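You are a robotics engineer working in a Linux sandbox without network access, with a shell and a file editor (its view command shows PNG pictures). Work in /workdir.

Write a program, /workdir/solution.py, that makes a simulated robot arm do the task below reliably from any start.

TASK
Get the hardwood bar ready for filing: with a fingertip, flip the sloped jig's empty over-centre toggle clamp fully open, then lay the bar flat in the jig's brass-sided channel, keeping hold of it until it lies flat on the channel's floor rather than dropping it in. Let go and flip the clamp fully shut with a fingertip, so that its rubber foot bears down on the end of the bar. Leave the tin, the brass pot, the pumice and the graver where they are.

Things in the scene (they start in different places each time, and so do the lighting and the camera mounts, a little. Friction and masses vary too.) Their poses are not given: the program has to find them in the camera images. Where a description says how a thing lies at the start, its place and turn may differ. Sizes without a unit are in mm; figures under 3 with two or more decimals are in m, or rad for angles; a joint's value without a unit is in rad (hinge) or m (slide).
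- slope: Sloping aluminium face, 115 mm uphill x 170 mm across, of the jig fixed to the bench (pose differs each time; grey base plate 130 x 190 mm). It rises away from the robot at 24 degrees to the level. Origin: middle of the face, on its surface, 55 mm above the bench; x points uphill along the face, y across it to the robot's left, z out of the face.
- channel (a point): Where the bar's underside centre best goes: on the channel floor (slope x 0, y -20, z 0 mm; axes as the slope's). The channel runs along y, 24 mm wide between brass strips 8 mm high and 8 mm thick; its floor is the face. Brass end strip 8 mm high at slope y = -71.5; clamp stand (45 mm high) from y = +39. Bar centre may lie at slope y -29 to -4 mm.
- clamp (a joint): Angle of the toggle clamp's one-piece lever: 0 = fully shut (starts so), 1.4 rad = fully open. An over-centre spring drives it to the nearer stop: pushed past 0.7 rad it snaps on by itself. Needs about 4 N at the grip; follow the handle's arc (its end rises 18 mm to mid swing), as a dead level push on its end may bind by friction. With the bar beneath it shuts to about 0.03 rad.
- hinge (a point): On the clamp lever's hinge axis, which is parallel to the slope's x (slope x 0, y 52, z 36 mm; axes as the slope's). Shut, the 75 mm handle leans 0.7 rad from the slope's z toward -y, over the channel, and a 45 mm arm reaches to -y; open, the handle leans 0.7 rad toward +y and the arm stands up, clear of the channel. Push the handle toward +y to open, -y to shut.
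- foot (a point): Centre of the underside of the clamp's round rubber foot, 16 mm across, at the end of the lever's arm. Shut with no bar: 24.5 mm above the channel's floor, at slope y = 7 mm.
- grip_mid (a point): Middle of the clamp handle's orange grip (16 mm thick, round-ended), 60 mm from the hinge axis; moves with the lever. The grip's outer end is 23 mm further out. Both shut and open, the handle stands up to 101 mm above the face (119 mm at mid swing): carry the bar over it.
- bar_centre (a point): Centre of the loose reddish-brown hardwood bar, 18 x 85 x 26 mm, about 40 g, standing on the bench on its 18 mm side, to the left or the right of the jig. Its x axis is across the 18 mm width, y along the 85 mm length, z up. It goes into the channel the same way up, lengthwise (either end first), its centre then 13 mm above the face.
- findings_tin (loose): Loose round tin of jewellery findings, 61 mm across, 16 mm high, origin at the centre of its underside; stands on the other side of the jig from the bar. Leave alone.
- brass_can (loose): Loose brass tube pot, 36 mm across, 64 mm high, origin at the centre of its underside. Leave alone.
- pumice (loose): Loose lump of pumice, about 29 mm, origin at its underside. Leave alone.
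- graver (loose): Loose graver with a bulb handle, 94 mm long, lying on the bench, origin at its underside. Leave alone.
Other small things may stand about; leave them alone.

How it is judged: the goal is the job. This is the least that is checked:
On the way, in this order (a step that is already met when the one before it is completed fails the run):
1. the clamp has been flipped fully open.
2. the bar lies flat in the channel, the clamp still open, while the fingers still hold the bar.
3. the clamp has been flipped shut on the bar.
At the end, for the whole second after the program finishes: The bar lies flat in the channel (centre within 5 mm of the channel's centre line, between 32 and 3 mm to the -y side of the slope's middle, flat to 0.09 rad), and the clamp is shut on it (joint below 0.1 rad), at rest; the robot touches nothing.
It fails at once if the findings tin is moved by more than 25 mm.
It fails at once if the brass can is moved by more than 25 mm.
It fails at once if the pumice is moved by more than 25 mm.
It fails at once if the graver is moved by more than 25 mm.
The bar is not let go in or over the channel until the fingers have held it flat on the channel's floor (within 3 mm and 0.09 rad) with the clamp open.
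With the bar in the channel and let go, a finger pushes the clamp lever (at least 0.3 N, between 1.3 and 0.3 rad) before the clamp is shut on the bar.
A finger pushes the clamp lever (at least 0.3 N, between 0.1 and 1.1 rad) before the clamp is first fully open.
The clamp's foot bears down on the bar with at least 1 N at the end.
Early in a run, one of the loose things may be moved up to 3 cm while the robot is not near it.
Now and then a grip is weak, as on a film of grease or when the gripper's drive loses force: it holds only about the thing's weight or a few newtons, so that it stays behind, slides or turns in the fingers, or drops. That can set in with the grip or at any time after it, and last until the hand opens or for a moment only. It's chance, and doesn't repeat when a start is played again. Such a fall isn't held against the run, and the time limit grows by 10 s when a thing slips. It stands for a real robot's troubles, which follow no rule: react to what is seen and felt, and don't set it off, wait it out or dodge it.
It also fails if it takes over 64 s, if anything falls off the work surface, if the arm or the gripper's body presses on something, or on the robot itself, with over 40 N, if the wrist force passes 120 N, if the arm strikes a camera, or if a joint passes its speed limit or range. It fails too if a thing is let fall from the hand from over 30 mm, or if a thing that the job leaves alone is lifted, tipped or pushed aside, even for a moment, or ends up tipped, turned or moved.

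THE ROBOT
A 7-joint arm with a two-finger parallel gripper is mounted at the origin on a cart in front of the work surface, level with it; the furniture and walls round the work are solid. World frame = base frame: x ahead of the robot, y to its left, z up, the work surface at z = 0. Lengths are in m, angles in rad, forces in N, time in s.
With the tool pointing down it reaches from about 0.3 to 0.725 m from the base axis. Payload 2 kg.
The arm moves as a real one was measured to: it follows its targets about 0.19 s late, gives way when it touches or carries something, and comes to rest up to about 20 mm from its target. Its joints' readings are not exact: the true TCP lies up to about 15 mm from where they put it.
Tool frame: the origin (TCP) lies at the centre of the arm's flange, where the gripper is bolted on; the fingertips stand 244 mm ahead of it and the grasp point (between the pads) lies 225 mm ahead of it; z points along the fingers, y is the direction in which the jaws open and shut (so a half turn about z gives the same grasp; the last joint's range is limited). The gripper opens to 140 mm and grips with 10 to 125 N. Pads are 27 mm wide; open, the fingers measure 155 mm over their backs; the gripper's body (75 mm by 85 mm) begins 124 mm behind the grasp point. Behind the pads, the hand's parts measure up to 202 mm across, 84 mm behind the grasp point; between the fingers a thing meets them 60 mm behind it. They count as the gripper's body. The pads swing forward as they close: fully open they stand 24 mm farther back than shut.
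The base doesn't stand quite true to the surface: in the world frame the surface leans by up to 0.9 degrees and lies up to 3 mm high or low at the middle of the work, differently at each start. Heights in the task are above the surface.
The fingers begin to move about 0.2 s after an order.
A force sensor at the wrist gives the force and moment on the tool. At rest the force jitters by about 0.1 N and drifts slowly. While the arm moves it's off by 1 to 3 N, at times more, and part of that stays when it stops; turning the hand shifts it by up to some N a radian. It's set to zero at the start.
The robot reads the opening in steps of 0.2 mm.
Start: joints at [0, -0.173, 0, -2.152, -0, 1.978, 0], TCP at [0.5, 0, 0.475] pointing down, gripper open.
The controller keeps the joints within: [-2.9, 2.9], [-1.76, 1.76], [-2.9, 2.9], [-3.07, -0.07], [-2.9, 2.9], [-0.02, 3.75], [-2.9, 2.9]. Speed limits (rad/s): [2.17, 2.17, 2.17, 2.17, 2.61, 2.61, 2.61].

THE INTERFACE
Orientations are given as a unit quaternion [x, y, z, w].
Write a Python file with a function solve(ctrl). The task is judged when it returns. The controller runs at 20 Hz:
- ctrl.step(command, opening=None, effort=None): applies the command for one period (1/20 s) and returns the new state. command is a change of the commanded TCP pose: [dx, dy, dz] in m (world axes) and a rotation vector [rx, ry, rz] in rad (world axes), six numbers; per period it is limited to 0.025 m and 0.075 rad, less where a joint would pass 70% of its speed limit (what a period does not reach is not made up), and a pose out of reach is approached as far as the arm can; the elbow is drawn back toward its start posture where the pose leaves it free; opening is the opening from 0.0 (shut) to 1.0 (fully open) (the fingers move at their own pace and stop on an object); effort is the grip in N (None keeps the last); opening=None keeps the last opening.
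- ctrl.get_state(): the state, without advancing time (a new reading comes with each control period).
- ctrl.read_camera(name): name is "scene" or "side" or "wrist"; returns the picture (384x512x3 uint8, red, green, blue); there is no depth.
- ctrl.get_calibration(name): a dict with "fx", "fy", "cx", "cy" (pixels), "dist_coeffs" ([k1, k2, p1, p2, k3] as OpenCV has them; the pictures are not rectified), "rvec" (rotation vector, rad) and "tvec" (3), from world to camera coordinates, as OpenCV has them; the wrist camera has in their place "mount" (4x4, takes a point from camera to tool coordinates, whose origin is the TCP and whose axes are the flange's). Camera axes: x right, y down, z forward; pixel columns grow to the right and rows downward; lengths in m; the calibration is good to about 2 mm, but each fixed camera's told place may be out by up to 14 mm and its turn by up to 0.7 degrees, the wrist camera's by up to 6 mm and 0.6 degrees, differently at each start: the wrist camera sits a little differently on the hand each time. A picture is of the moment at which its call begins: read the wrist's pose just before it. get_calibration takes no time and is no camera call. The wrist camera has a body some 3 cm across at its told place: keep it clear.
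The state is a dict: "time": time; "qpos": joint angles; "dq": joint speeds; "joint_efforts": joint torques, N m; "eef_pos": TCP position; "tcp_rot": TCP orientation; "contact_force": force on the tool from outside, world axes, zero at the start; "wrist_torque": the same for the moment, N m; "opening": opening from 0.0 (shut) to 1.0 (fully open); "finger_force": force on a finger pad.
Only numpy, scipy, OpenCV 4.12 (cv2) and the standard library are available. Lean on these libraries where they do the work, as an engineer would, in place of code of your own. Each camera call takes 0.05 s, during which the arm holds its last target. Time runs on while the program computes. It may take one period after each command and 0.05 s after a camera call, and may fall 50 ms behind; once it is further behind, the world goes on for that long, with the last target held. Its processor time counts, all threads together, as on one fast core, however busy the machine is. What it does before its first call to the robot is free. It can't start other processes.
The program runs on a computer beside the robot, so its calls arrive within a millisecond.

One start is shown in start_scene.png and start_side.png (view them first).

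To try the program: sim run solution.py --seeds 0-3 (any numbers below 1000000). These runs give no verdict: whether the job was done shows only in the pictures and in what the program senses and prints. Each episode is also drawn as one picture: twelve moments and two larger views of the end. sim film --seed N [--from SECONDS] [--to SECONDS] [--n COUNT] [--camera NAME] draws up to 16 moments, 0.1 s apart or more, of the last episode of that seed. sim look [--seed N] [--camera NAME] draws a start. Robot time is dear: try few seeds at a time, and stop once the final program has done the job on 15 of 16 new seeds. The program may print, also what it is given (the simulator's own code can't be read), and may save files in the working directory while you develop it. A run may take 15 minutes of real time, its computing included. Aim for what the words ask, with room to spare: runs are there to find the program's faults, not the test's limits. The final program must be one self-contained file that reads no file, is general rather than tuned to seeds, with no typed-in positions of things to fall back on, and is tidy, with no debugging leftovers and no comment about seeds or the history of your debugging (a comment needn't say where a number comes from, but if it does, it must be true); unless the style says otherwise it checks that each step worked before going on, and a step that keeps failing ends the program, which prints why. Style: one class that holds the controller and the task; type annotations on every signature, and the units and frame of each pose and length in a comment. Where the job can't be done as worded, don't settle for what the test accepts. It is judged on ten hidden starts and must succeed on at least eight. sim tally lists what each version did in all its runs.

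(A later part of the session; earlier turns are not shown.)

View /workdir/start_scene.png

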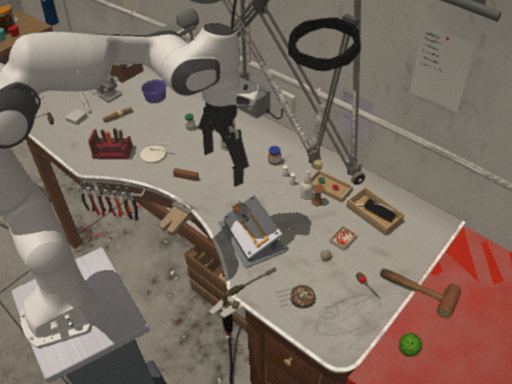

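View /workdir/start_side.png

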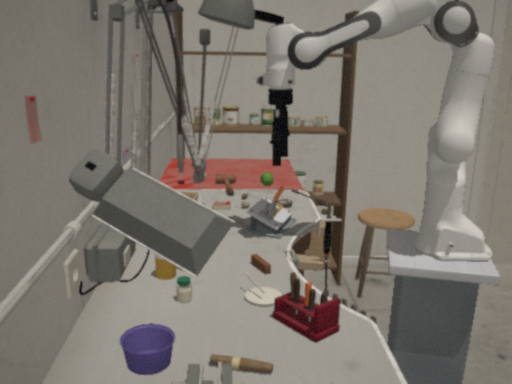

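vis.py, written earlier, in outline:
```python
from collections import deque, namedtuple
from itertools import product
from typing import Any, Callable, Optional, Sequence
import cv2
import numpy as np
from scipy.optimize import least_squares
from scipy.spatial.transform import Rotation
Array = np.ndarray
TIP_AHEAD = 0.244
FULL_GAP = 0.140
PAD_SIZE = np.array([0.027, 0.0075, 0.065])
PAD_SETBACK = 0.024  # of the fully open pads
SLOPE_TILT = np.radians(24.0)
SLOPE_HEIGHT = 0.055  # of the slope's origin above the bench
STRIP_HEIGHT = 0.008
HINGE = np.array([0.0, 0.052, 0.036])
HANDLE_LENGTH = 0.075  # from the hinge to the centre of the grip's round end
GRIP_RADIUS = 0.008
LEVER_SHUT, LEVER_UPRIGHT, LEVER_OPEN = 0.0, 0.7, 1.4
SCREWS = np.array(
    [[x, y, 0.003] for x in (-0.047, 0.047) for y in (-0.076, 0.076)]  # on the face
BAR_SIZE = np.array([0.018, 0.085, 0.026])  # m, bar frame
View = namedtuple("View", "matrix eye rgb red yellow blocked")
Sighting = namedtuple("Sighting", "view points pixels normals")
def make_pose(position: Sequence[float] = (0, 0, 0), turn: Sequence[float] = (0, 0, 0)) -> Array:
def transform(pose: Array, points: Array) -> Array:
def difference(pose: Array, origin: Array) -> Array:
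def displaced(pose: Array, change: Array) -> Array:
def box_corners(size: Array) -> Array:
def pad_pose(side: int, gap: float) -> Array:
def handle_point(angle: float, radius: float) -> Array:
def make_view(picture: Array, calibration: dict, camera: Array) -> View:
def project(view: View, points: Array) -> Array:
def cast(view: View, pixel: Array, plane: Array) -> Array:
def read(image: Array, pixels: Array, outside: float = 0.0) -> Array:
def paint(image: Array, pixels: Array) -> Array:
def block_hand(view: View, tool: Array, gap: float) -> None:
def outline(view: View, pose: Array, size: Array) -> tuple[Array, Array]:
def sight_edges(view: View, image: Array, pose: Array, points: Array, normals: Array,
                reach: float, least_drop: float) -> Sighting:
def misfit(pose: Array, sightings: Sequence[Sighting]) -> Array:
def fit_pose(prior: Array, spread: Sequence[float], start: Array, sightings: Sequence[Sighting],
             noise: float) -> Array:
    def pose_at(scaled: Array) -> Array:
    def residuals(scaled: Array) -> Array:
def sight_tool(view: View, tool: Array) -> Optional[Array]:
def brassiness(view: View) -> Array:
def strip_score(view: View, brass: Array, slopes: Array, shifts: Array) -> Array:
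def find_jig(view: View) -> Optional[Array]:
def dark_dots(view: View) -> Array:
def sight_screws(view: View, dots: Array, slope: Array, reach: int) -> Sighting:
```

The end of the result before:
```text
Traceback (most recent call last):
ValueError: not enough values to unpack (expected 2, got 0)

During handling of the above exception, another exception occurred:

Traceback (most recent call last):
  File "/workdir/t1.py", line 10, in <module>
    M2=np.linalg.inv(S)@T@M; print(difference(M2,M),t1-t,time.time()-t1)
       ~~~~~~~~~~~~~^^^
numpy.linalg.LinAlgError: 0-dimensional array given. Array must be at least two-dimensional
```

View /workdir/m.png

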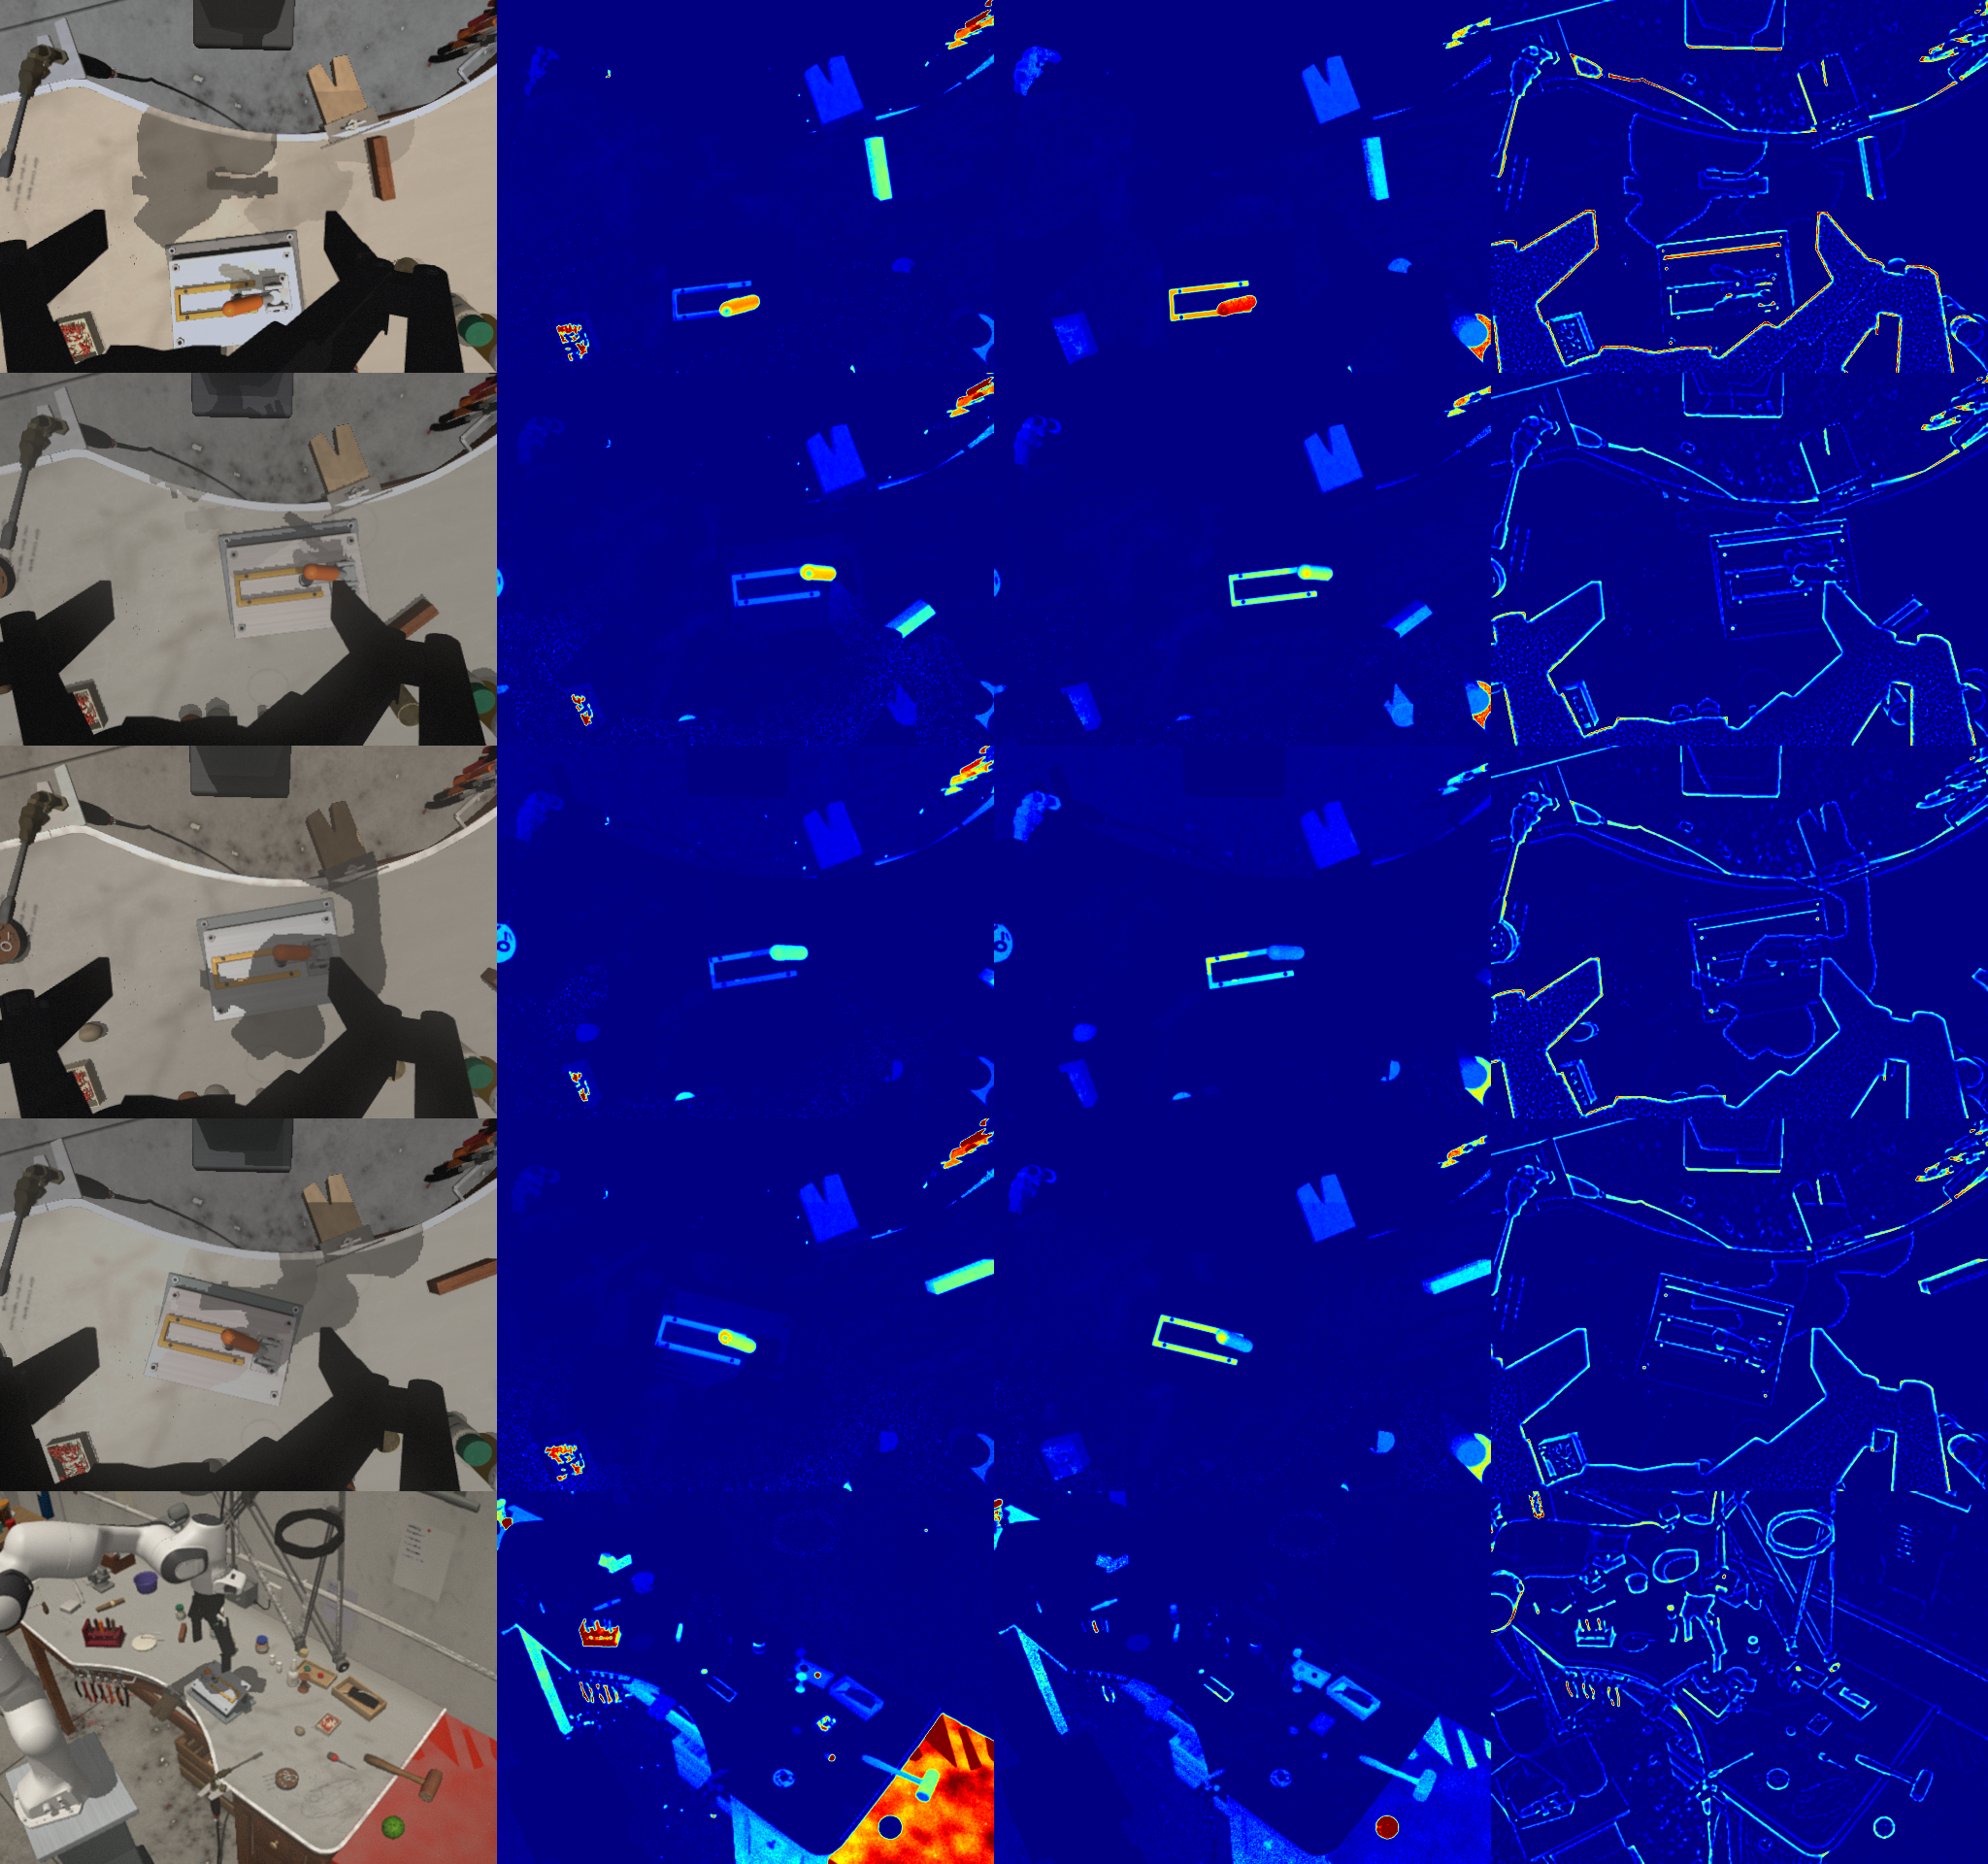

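```bash
cd /workdir; cat > t2.py <<'E'
from vis import *
import pickle,time
np.set_printoptions(precision=4,suppress=True,linewidth=170)
cal,log,pics=pickle.load(open('d/probe.pkl','rb'))
W=[p for p in pics if p[0]=='wrist']; c=cal['wrist']; M=c['mount']
out=[]
for w in (W[3],W[4],W[6],W[7]):
    v=make_view(w[2],c,M); im=cv2.resize(np.clip(255*(v.rgb[190:384,60:420,::-1]/255)**.5,0,255).astype(np.uint8),None,fx=2.5,fy=2.5,interpolation=cv2.INTER_CUBIC)
    for s in (-1,1):
        P=pad_pose(s,w[1]['opening']*.14);p,n=outline(v,P,PAD_SIZE);q=(project(v,transform(P,p))-[60,190]+.5)*2.5-.5
        for a,b in zip(q,n): cv2.line(im,tuple(a.astype(int)),tuple((a+6*b).astype(int)),(0,255,0));cv2.circle(im,tuple(a.astype(int)),2,(0,0,255))
    out.append(im)
cv2.imwrite('m.png',np.vstack([np.hstack(out[:2]),np.hstack(out[2:])]))
E
python3 t2.py
```

View /workdir/m.png

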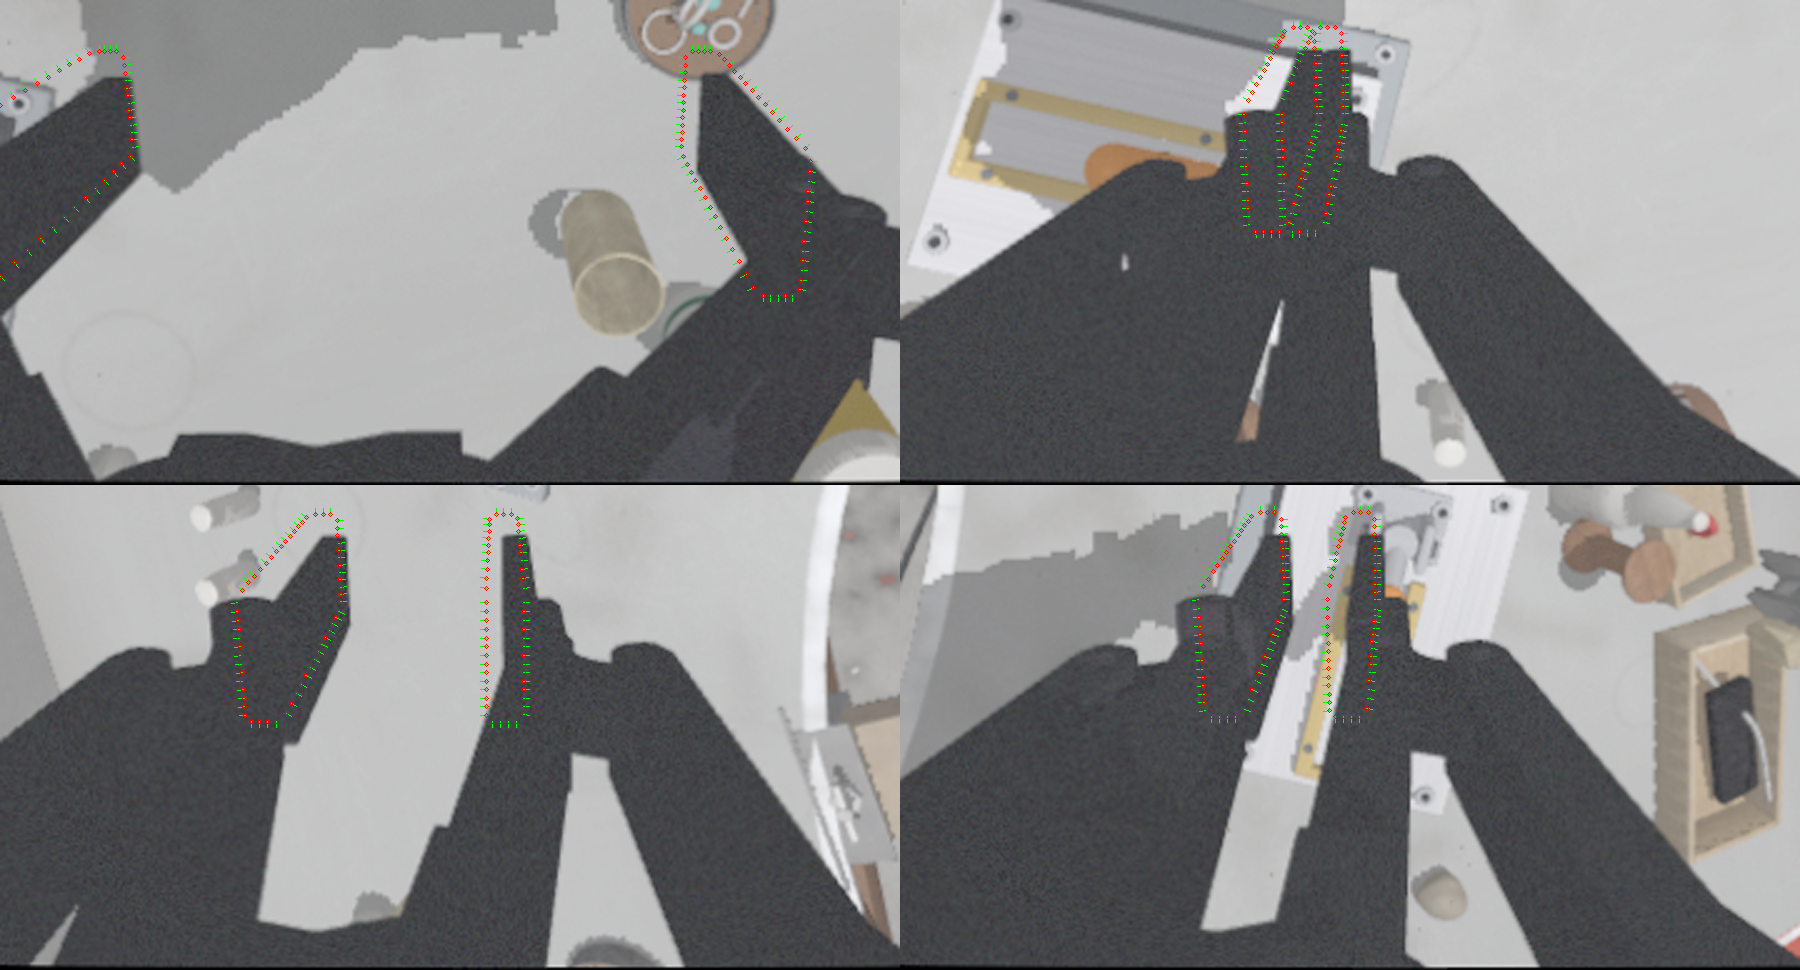

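```bash
cd /workdir; cat > t3.py <<'E'
import vis
from vis import *
import pickle,time
np.set_printoptions(precision=4,suppress=True,linewidth=170)
cal,log,pics=pickle.load(open('d/probe.pkl','rb'))
W=[p for p in pics if p[0]=='wrist']; c=cal['wrist']; M=c['mount']
f=vis.fit_pose
def g(prior,spread,start,s,noise):
    r=f(prior,spread,start,s,noise);print(difference(r,prior),len(s[0].points));print(misfit(r,s).round(1));global last;last=(r,s);return r
vis.fit_pose=g
v=make_view(W[3][2],c,M);sight_tool(v,np.eye(4))
print(np.c_[(last[1][0].points+M[:3,3])*1e3,misfit(*last)].round(1))
E
python3 t3.py
```

```text
[ 0.0036 -0.002  -0.0009  0.0051  0.0083 -0.0003] 62
[-0.  -0.  -0.  -0.  -0.  -0.  -0.   0.   0.   0.   0.  -0.  -0.  -0.  -0.  -0.  -0.  -0.  -0.  -0.   0.1  0.1  0.1  0.1  0.1  0.   0.  -0.  -0.1 -0.1 -0.2 -0.5 -0.3
 -0.2 -0.   0.1  0.3  0.5 -0.8 -0.6 -0.4 -0.3 -0.1  0.1  0.2  0.4  0.4  0.4  0.4  0.1  0.   0.  -0.  -0.  -0.  -0.1 -0.1 -0.1 -0.1 -0.1 -0.2 -0.2]
[ 0.0052 -0.003  -0.0039 -0.0011 -0.0014 -0.0057] 62
[ 1.7  1.6  1.6  1.5  1.5  1.2  1.5  0.1 -0.  -0.  -0.1  0.2  0.3  0.1  0.  -0.  -0.1  0.2  0.1  0.  -0.2 -0.2 -0.2 -0.5  1.5  1.4  1.3  1.2  1.3  1.3  1.1  2.2  2.
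  1.9  2.2  2.1  1.8  1.8  0.7  0.8  0.7  0.6  0.2  0.5  0.5 -0.3 -0.2 -0.2  0.1 -0.  -0.  -0.1  0.  -0.1  0.   0.   0.   0.4  0.1  0.1  0.1  0.1]
[ 0.0053 -0.003  -0.0039 -0.0013 -0.0016 -0.0052] 62
[ 1.9  1.8  1.9  1.5  1.6  1.4  1.4  0.1 -0.  -0.  -0.1  0.2  0.3  0.1  0.  -0.  -0.   0.2  0.1  0.  -0.3 -0.2 -0.2 -0.2  1.4  1.2  1.4  1.   1.4  1.2  1.   2.   2.
  1.7  2.   2.   1.7  1.8  0.9  1.   0.8  1.   0.7  0.4  0.8 -0.2 -0.3 -0.2 -0.3 -0.1 -0.1  0.  -0.   0.1 -0.   0.1  0.1  0.   0.1  0.1  0.   0.8]
[ 0.005  -0.0027 -0.0033 -0.0005 -0.0006 -0.0058] 62
[ 1.4  1.4  1.4  1.2  1.2  1.1  1.2  0.2  0.1 -0.  -0.2 -0.   0.3  0.1  0.2  0.1 -0.  -0.1 -0.1  0.1 -0.3 -0.1 -0.1 -0.9  1.2  0.8  1.   0.9  0.9  0.9  0.6  1.4  1.3
  1.3  1.4  1.2  1.   1.   0.8  0.8  0.8  1.   0.   0.3  0.8 -0.  -0.1 -0.  -0.  -0.1 -0.1 -0.  -0.1  0.1 -0.1  0.   0.1  0.   0.1  0.1 -0.   0.5]
[[ 13.5 -70.  189.8   1.4]
 [ 13.5 -70.  194.4   1.4]
 [ 13.5 -70.  199.    1.4]
 [ 13.5 -70.  203.6   1.2]
 [ 13.5 -70.  208.3   1.2]
 [ 13.5 -70.  212.9   1.1]
 [ 13.5 -70.  217.5   1.2]
 [ 11.8 -70.  220.    0.2]
 [  9.9 -70.  220.    0.1]
 [  7.9 -70.  220.   -0. ]
 [  5.9 -70.  220.   -0.2]
 [  3.9 -70.  220.   -0. ]
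 [  2.  -70.  220.    0.3]
 [  0.  -70.  220.    0.1]
 [ -2.  -70.  220.    0.2]
 [ -3.9 -70.  220.    0.1]
 [ -5.9 -70.  220.   -0. ]
 [ -7.9 -70.  220.   -0.1]
 [ -9.9 -70.  220.   -0.1]
 [-11.8 -70.  220.    0.1]
 [-13.5 -71.6 220.   -0.3]
 [-13.5 -73.  220.   -0.1]
 [-13.5 -74.5 220.   -0.1]
 [-13.5 -75.9 220.   -0.9]
 [-13.5 -77.5 217.1   1.2]
 [-13.5 -77.5 212.6   0.8]
 [-13.5 -77.5 208.    1. ]
 [-13.5 -77.5 203.4   0.9]
 [-13.5 -77.5 198.9   0.9]
 [-13.5 -77.5 194.3   0.9]
 [-13.5 -77.5 189.8   0.6]
 [ 13.5  70.  218.1   1.4]
 [ 13.5  70.  213.4   1.3]
 [ 13.5  70.  208.7   1.3]
 [ 13.5  70.  204.    1.4]
 [ 13.5  70.  199.3   1.2]
 [ 13.5  70.  194.6   1. ]
 [ 13.5  70.  189.9   1. ]
 [-13.5  77.5 189.8   0.8]
 [-13.5  77.5 194.5   0.8]
 [-13.5  77.5 199.2   0.8]
 [-13.5  77.5 203.9   1. ]
 [-13.5  77.5 208.6   0. ]
 [-13.5  77.5 213.3   0.3]
 [-13.5  77.5 218.    0.8]
 [-13.5  75.9 220.   -0. ]
 [-13.5  74.5 220.   -0.1]
 [-13.5  73.  220.   -0. ]
 [-13.5  71.6 220.   -0. ]
 [-11.9  70.  220.   -0.1]
 [ -9.9  70.  220.   -0.1]
 [ -7.9  70.  220.   -0. ]
 [ -5.9  70.  220.   -0.1]
 [ -4.   70.  220.    0.1]
 [ -2.   70.  220.   -0.1]
 [  0.   70.  220.    0. ]
 [  2.   70.  220.    0.1]
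 [  4.   70.  220.    0. ]
 [  5.9  70.  220.    0.1]
 [  7.9  70.  220.    0.1]
 [  9.9  70.  220.   -0. ]
 [ 11.9  70.  220.    0.5]]
```

```bash
cd /workdir; cat > probe2.py <<'E'
import numpy as np, pickle, os
def solve(ctrl):
    cal={n:ctrl.get_calibration(n) for n in ('scene','side','wrist')}
    pics=[]
    for op in (1,.6,.3,.13):
        for i in range(0 if op==1 else 14): s=ctrl.step(np.zeros(6),op)
        s=ctrl.get_state();pics.append(('wrist',s,ctrl.read_camera('wrist')))
    print([round(p[1]['opening'],3) for p in pics],cal['wrist']['fx'],cal['wrist']['cx'],cal['wrist']['mount'][:3,3])
    pickle.dump((cal,pics),open('d/f_%d.pkl'%int(cal['wrist']['mount'][0,3]*-1e8),'wb'))
E
sim run probe2.py --seeds 1-8 | grep -v peaks; ls d
```

```text
seed 1: ran (3.68 s, 0.08 s of it while the program computed)
  printed:
    [1.0, 0.599, 0.3, 0.13] 334.9574525194389 259.7720842959432 [-0.07090033 -0.02378825  0.01953687]
seed 2: ran (3.6 s)
  printed:
    [1.0, 0.599, 0.3, 0.13] 334.9574525194389 259.7720842959432 [-0.07091345 -0.02380161  0.01954354]
seed 3: ran (3.6 s)
  printed:
    [1.0, 0.599, 0.3, 0.13] 334.9574525194389 259.7720842959432 [-0.07090411 -0.0237904   0.01953343]
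seed 4: ran (3.6 s)
  printed:
    [1.0, 0.599, 0.3, 0.13] 334.9574525194389 259.7720842959432 [-0.07089602 -0.02378491  0.01953808]
seed 5: ran (3.6 s)
  printed:
    [1.0, 0.599, 0.3, 0.13] 334.9574525194389 259.7720842959432 [-0.07091381 -0.02379993  0.01953729]
seed 6: ran (3.6 s)
  printed:
    [1.0, 0.599, 0.3, 0.13] 334.9574525194389 259.7720842959432 [-0.07090054 -0.02378822  0.01953622]
seed 7: ran (3.6 s)
  printed:
    [1.0, 0.599, 0.3, 0.13] 334.9574525194389 259.7720842959432 [-0.07089399 -0.02378645  0.01954852]
seed 8: ran (3.6 s)
  printed:
    [1.0, 0.599, 0.3, 0.13] 334.9574525194389 259.7720842959432 [-0.0709134  -0.02380261  0.01954692]
seed 1 drawn, picture: /workdir/pics/film_9_1.png
seed 2 drawn, picture: /workdir/pics/film_9_2.png
seed 3 drawn, picture: /workdir/pics/film_9_3.png
seed 4 drawn, picture: /workdir/pics/film_9_4.png
seed 5 drawn, picture: /workdir/pics/film_9_5.png
seed 6 drawn, picture: /workdir/pics/film_9_6.png
seed 7 drawn, picture: /workdir/pics/film_9_7.png
seed 8 drawn, picture: /workdir/pics/film_9_8.png
8 run
f_7089398.pkl
f_7089602.pkl
f_7090032.pkl
f_7090053.pkl
f_7090410.pkl
f_7091339.pkl
f_7091345.pkl
f_7091380.pkl
probe.pkl
```

```bash
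cd /workdir; cat > t4.py <<'E'
import vis
from vis import *
import pickle,glob
from scipy.sparse import lil_matrix
np.set_printoptions(precision=2,suppress=True,linewidth=170)
sets=[]
for f in glob.glob('d/f_*.pkl'):
    cal,pics=pickle.load(open(f,'rb'));sets.append([(p[1]['opening']*.14,p[2]) for p in pics])
c=cal['wrist'];M=c['mount']
for i in [0]+list(range(9,24)): sets.append([(.14,cv2.imread(f'looks/wrist_{i}.png')[:,:,::-1].copy())])
G=np.array([0,.0182,.042,.084,.14])
# params mm: width, thick, inner offset, setbacks x3
def pad(p,side,gap):
    size=np.array([p[0],p[1],65])/1e3; sb=np.interp(gap,G,[0,0,p[3],p[4],p[5]])/1e3
    return make_pose((0,side*(gap/2+p[2]/1e3+size[1]/2),.244-sb-.0325)),size
p0=np.array([25,6.5,0,1,7,24.])
E=make_pose(M[:3,3]);Ei=np.linalg.inv(E)
tool=lambda x:E@make_pose(x[:3],x[3:])@Ei
X=np.zeros((len(sets),6));V=[[(g,make_view(im,c,M)) for g,im in s] for s in sets]
for i,s in enumerate(V):
    v=s[0][1];dark=-cv2.log(v.rgb.mean(2)+15);P=[];N=[]
    for side in(-1,1):
        T,sz=pad(p0,side,.14);a,b=outline(v,T,sz);k=a[:,2]>0;P.append(transform(T,a[k]));N.append(b[k])
    P=np.concatenate(P);N=np.concatenate(N);sh=np.array(list(product(range(-18,19),repeat=2)));px=project(v,P)+sh[:,None]
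    b=sh[np.minimum(read(dark,px-2.5*N)-read(dark,px+2.5*N),.6).sum(1).argmax()];X[i,:2]=np.array([b[1],-b[0]])*.21/335
p=p0
for it,reach in enumerate((4,2,1.5,1.5)):
    obs=[]
    for i,s in enumerate(V):
        for g,v in s:
            for side in(-1,1):
                T,sz=pad(p,side,g);a,b=outline(v,tool(X[i])@T,sz);k=a[:,2]>.005
                o=sight_edges(v,-v.rgb.mean(2),tool(X[i])@T,a[k],b[k],reach,8)
                u=o.points/sz; obs.append((i,g,side,u,o))
    def res(z,raw=False):
        p=z[:6];x=z[6:].reshape(-1,6)*1e-3;r=[]
        for i,g,side,u,o in obs:
            T,sz=pad(p,side,g);r.append(misfit(tool(x[i])@T,[o._replace(points=u*sz)]))
        if raw:return r
        r=np.concatenate(r)/.3
        return np.r_[r/(1+r*r/4)**.35,(z[6:].reshape(-1,6)/[3,3,3,4,4,4]).ravel()]
    z=least_squares(res,np.r_[p,X.ravel()*1e3],max_nfev=8).x;p=z[:6];X=z[6:].reshape(-1,6)*1e-3
    print(p,np.median(abs(np.concatenate(res(z,True)))))
print(X*1e3,X.mean(0)*1e3,X.std(0)*1e3)
for r,o in list(zip(res(z,True),obs))[:8]: print(o[1:3],r.round(1))
E
OMP_NUM_THREADS=1 python3 t4.py
```

```text
[25.93  6.89  0.27  1.61  7.5  24.43] 0.11516296018074466
[25.99  6.89  0.25  1.57  7.46 24.32] 0.10365475200862226
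[25.99  6.89  0.25  1.56  7.44 24.3 ] 0.1037198577670759
[25.99  6.89  0.25  1.55  7.44 24.3 ] 0.10285900038453431
[[-2.63 -3.71  1.78 -0.37 -1.91  5.55]
 [ 1.23 -2.49 -3.12 -4.16  0.19 -0.14]
 [ 0.89  0.15 -1.48  0.41  5.44 -5.07]
 [ 2.69  0.31 -1.56  3.59  1.46  5.99]
 [ 5.79 -2.24  0.56  4.52 -0.55  4.44]
 [ 3.5   1.63 -0.84 -4.79  2.17 -2.33]
 [ 0.07 -1.63  4.28 -1.64  0.15 -5.79]
 [ 1.98 -3.69 -4.87 -2.47 -0.25 -2.7 ]
 [ 4.55 -3.2  -2.22 -2.7   0.39 -5.17]
 [ 1.58 -4.01 -1.91  1.15 -3.13 -0.2 ]
 [ 4.83  2.08  2.51 -2.94 -1.64 -3.82]
 [ 6.04 -3.1   2.01  5.37  0.49  2.37]
 [-0.3  -1.29 -4.56 -1.58 -0.72  1.17]
 [ 1.95 -4.41 -3.04  3.89 -3.65  2.13]
 [ 3.94 -3.09 -1.19 -2.08 -1.05 -1.  ]
 [ 0.72  3.48 -4.01 -2.53  1.64  0.48]
 [ 4.54 -0.81 -3.08  1.13  1.32  2.41]
 [-1.62 -0.74 -4.54  3.42 -1.91  6.38]
 [ 4.78 -2.7  -4.38  1.03  0.79  5.03]
 [ 2.93  1.36 -0.58  1.35 -3.06  6.3 ]
 [ 1.32 -1.65 -2.68 -0.81  0.91 -2.92]
 [-0.23 -1.95 -1.96  2.18 -1.26  0.65]
 [ 3.52 -2.14  1.65  0.59 -2.26 -5.08]
 [ 2.92 -2.33 -5.14  2.33  1.9   3.82]] [ 2.29 -1.51 -1.6   0.2  -0.19  0.52] [2.24 2.04 2.55 2.76 2.01 3.91]
(0.139992, -1) [ 0.1 -0.   0.1  0.   0.3  0.2  0.  -0.1  0.2  0.1  0.1 -0.1 -0.2 -0.1 -0.1  0.1  0.1 -0.  -0.2 -0.2 -0.3 -0.5  0.   0.3  0.2  0.2  0.2  0.2]
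(0.139992, 1) [-0.2  0.1 -0.2  0.   0.  -0.1 -0.1  0.  -0.   0.3 -0.   0.3 -0.2 -0.1 -0.1  0.1  0.   0.  -0.   0.2 -0.  -0.  -0.   0.  -0.  -0.   0.   0. ]
(0.083904, -1) [ 0.  -0.1 -0.2  0.  -0.  -0.   0.  -0.1 -0.2 -0.3 -0.1 -0.3 -0.3  0.3  0.1  0.1  0.1  0.1 -0.1 -0.1 -0.1 -0.2 -0.2 -0.3 -0.1 -0.1]
(0.083904, 1) [ 0.1  0.3  0.3  0.2  0.2  0.2  0.3 -0.1  0.2  0.2  0.2  0.5 -0.1 -0.1 -0.2  0.2  0.2  0.   0.1 -0.1  0.1  0.1  0.2  0.1  0.1  0.   0.1]
(0.041952, -1) [-1.3 -0.5 -0.4 -0.4 -0.4 -0.4 -0.5 -0.5  0.1  0.1  0.1 -0.   0.1  0.1  0.   0.   0.2  0.2  0.1 -0.4 -0.3 -0.2 -0.4]
(0.041952, 1) [ 0.2  0.1  0.  -0.   0.1 -0.   0.1  0.1  0.2  0.2  0.3 -0.2 -0.2 -0.2  0.   0.   0.1  0.1  0.2 -0.1 -0.   0.1 -0.1  0.   0. ]
(0.018239999999999996, -1) [-0.3 -0.3 -0.4 -0.4 -0.3 -0.4 -0.1 -0.1 -0.1 -0.1  0.1  0.1  0.1  0.   0.1]
(0.018239999999999996, 1) [-0.3  0.  -0.1 -0.   0.   0.   0.1 -0.1  0.   0.   0.2  0.1  0.1  0.1  0.2 -0.1  0.   0.1  0.1 -0.2 -0.2  0.2 -0.1  0.   0.1]
```

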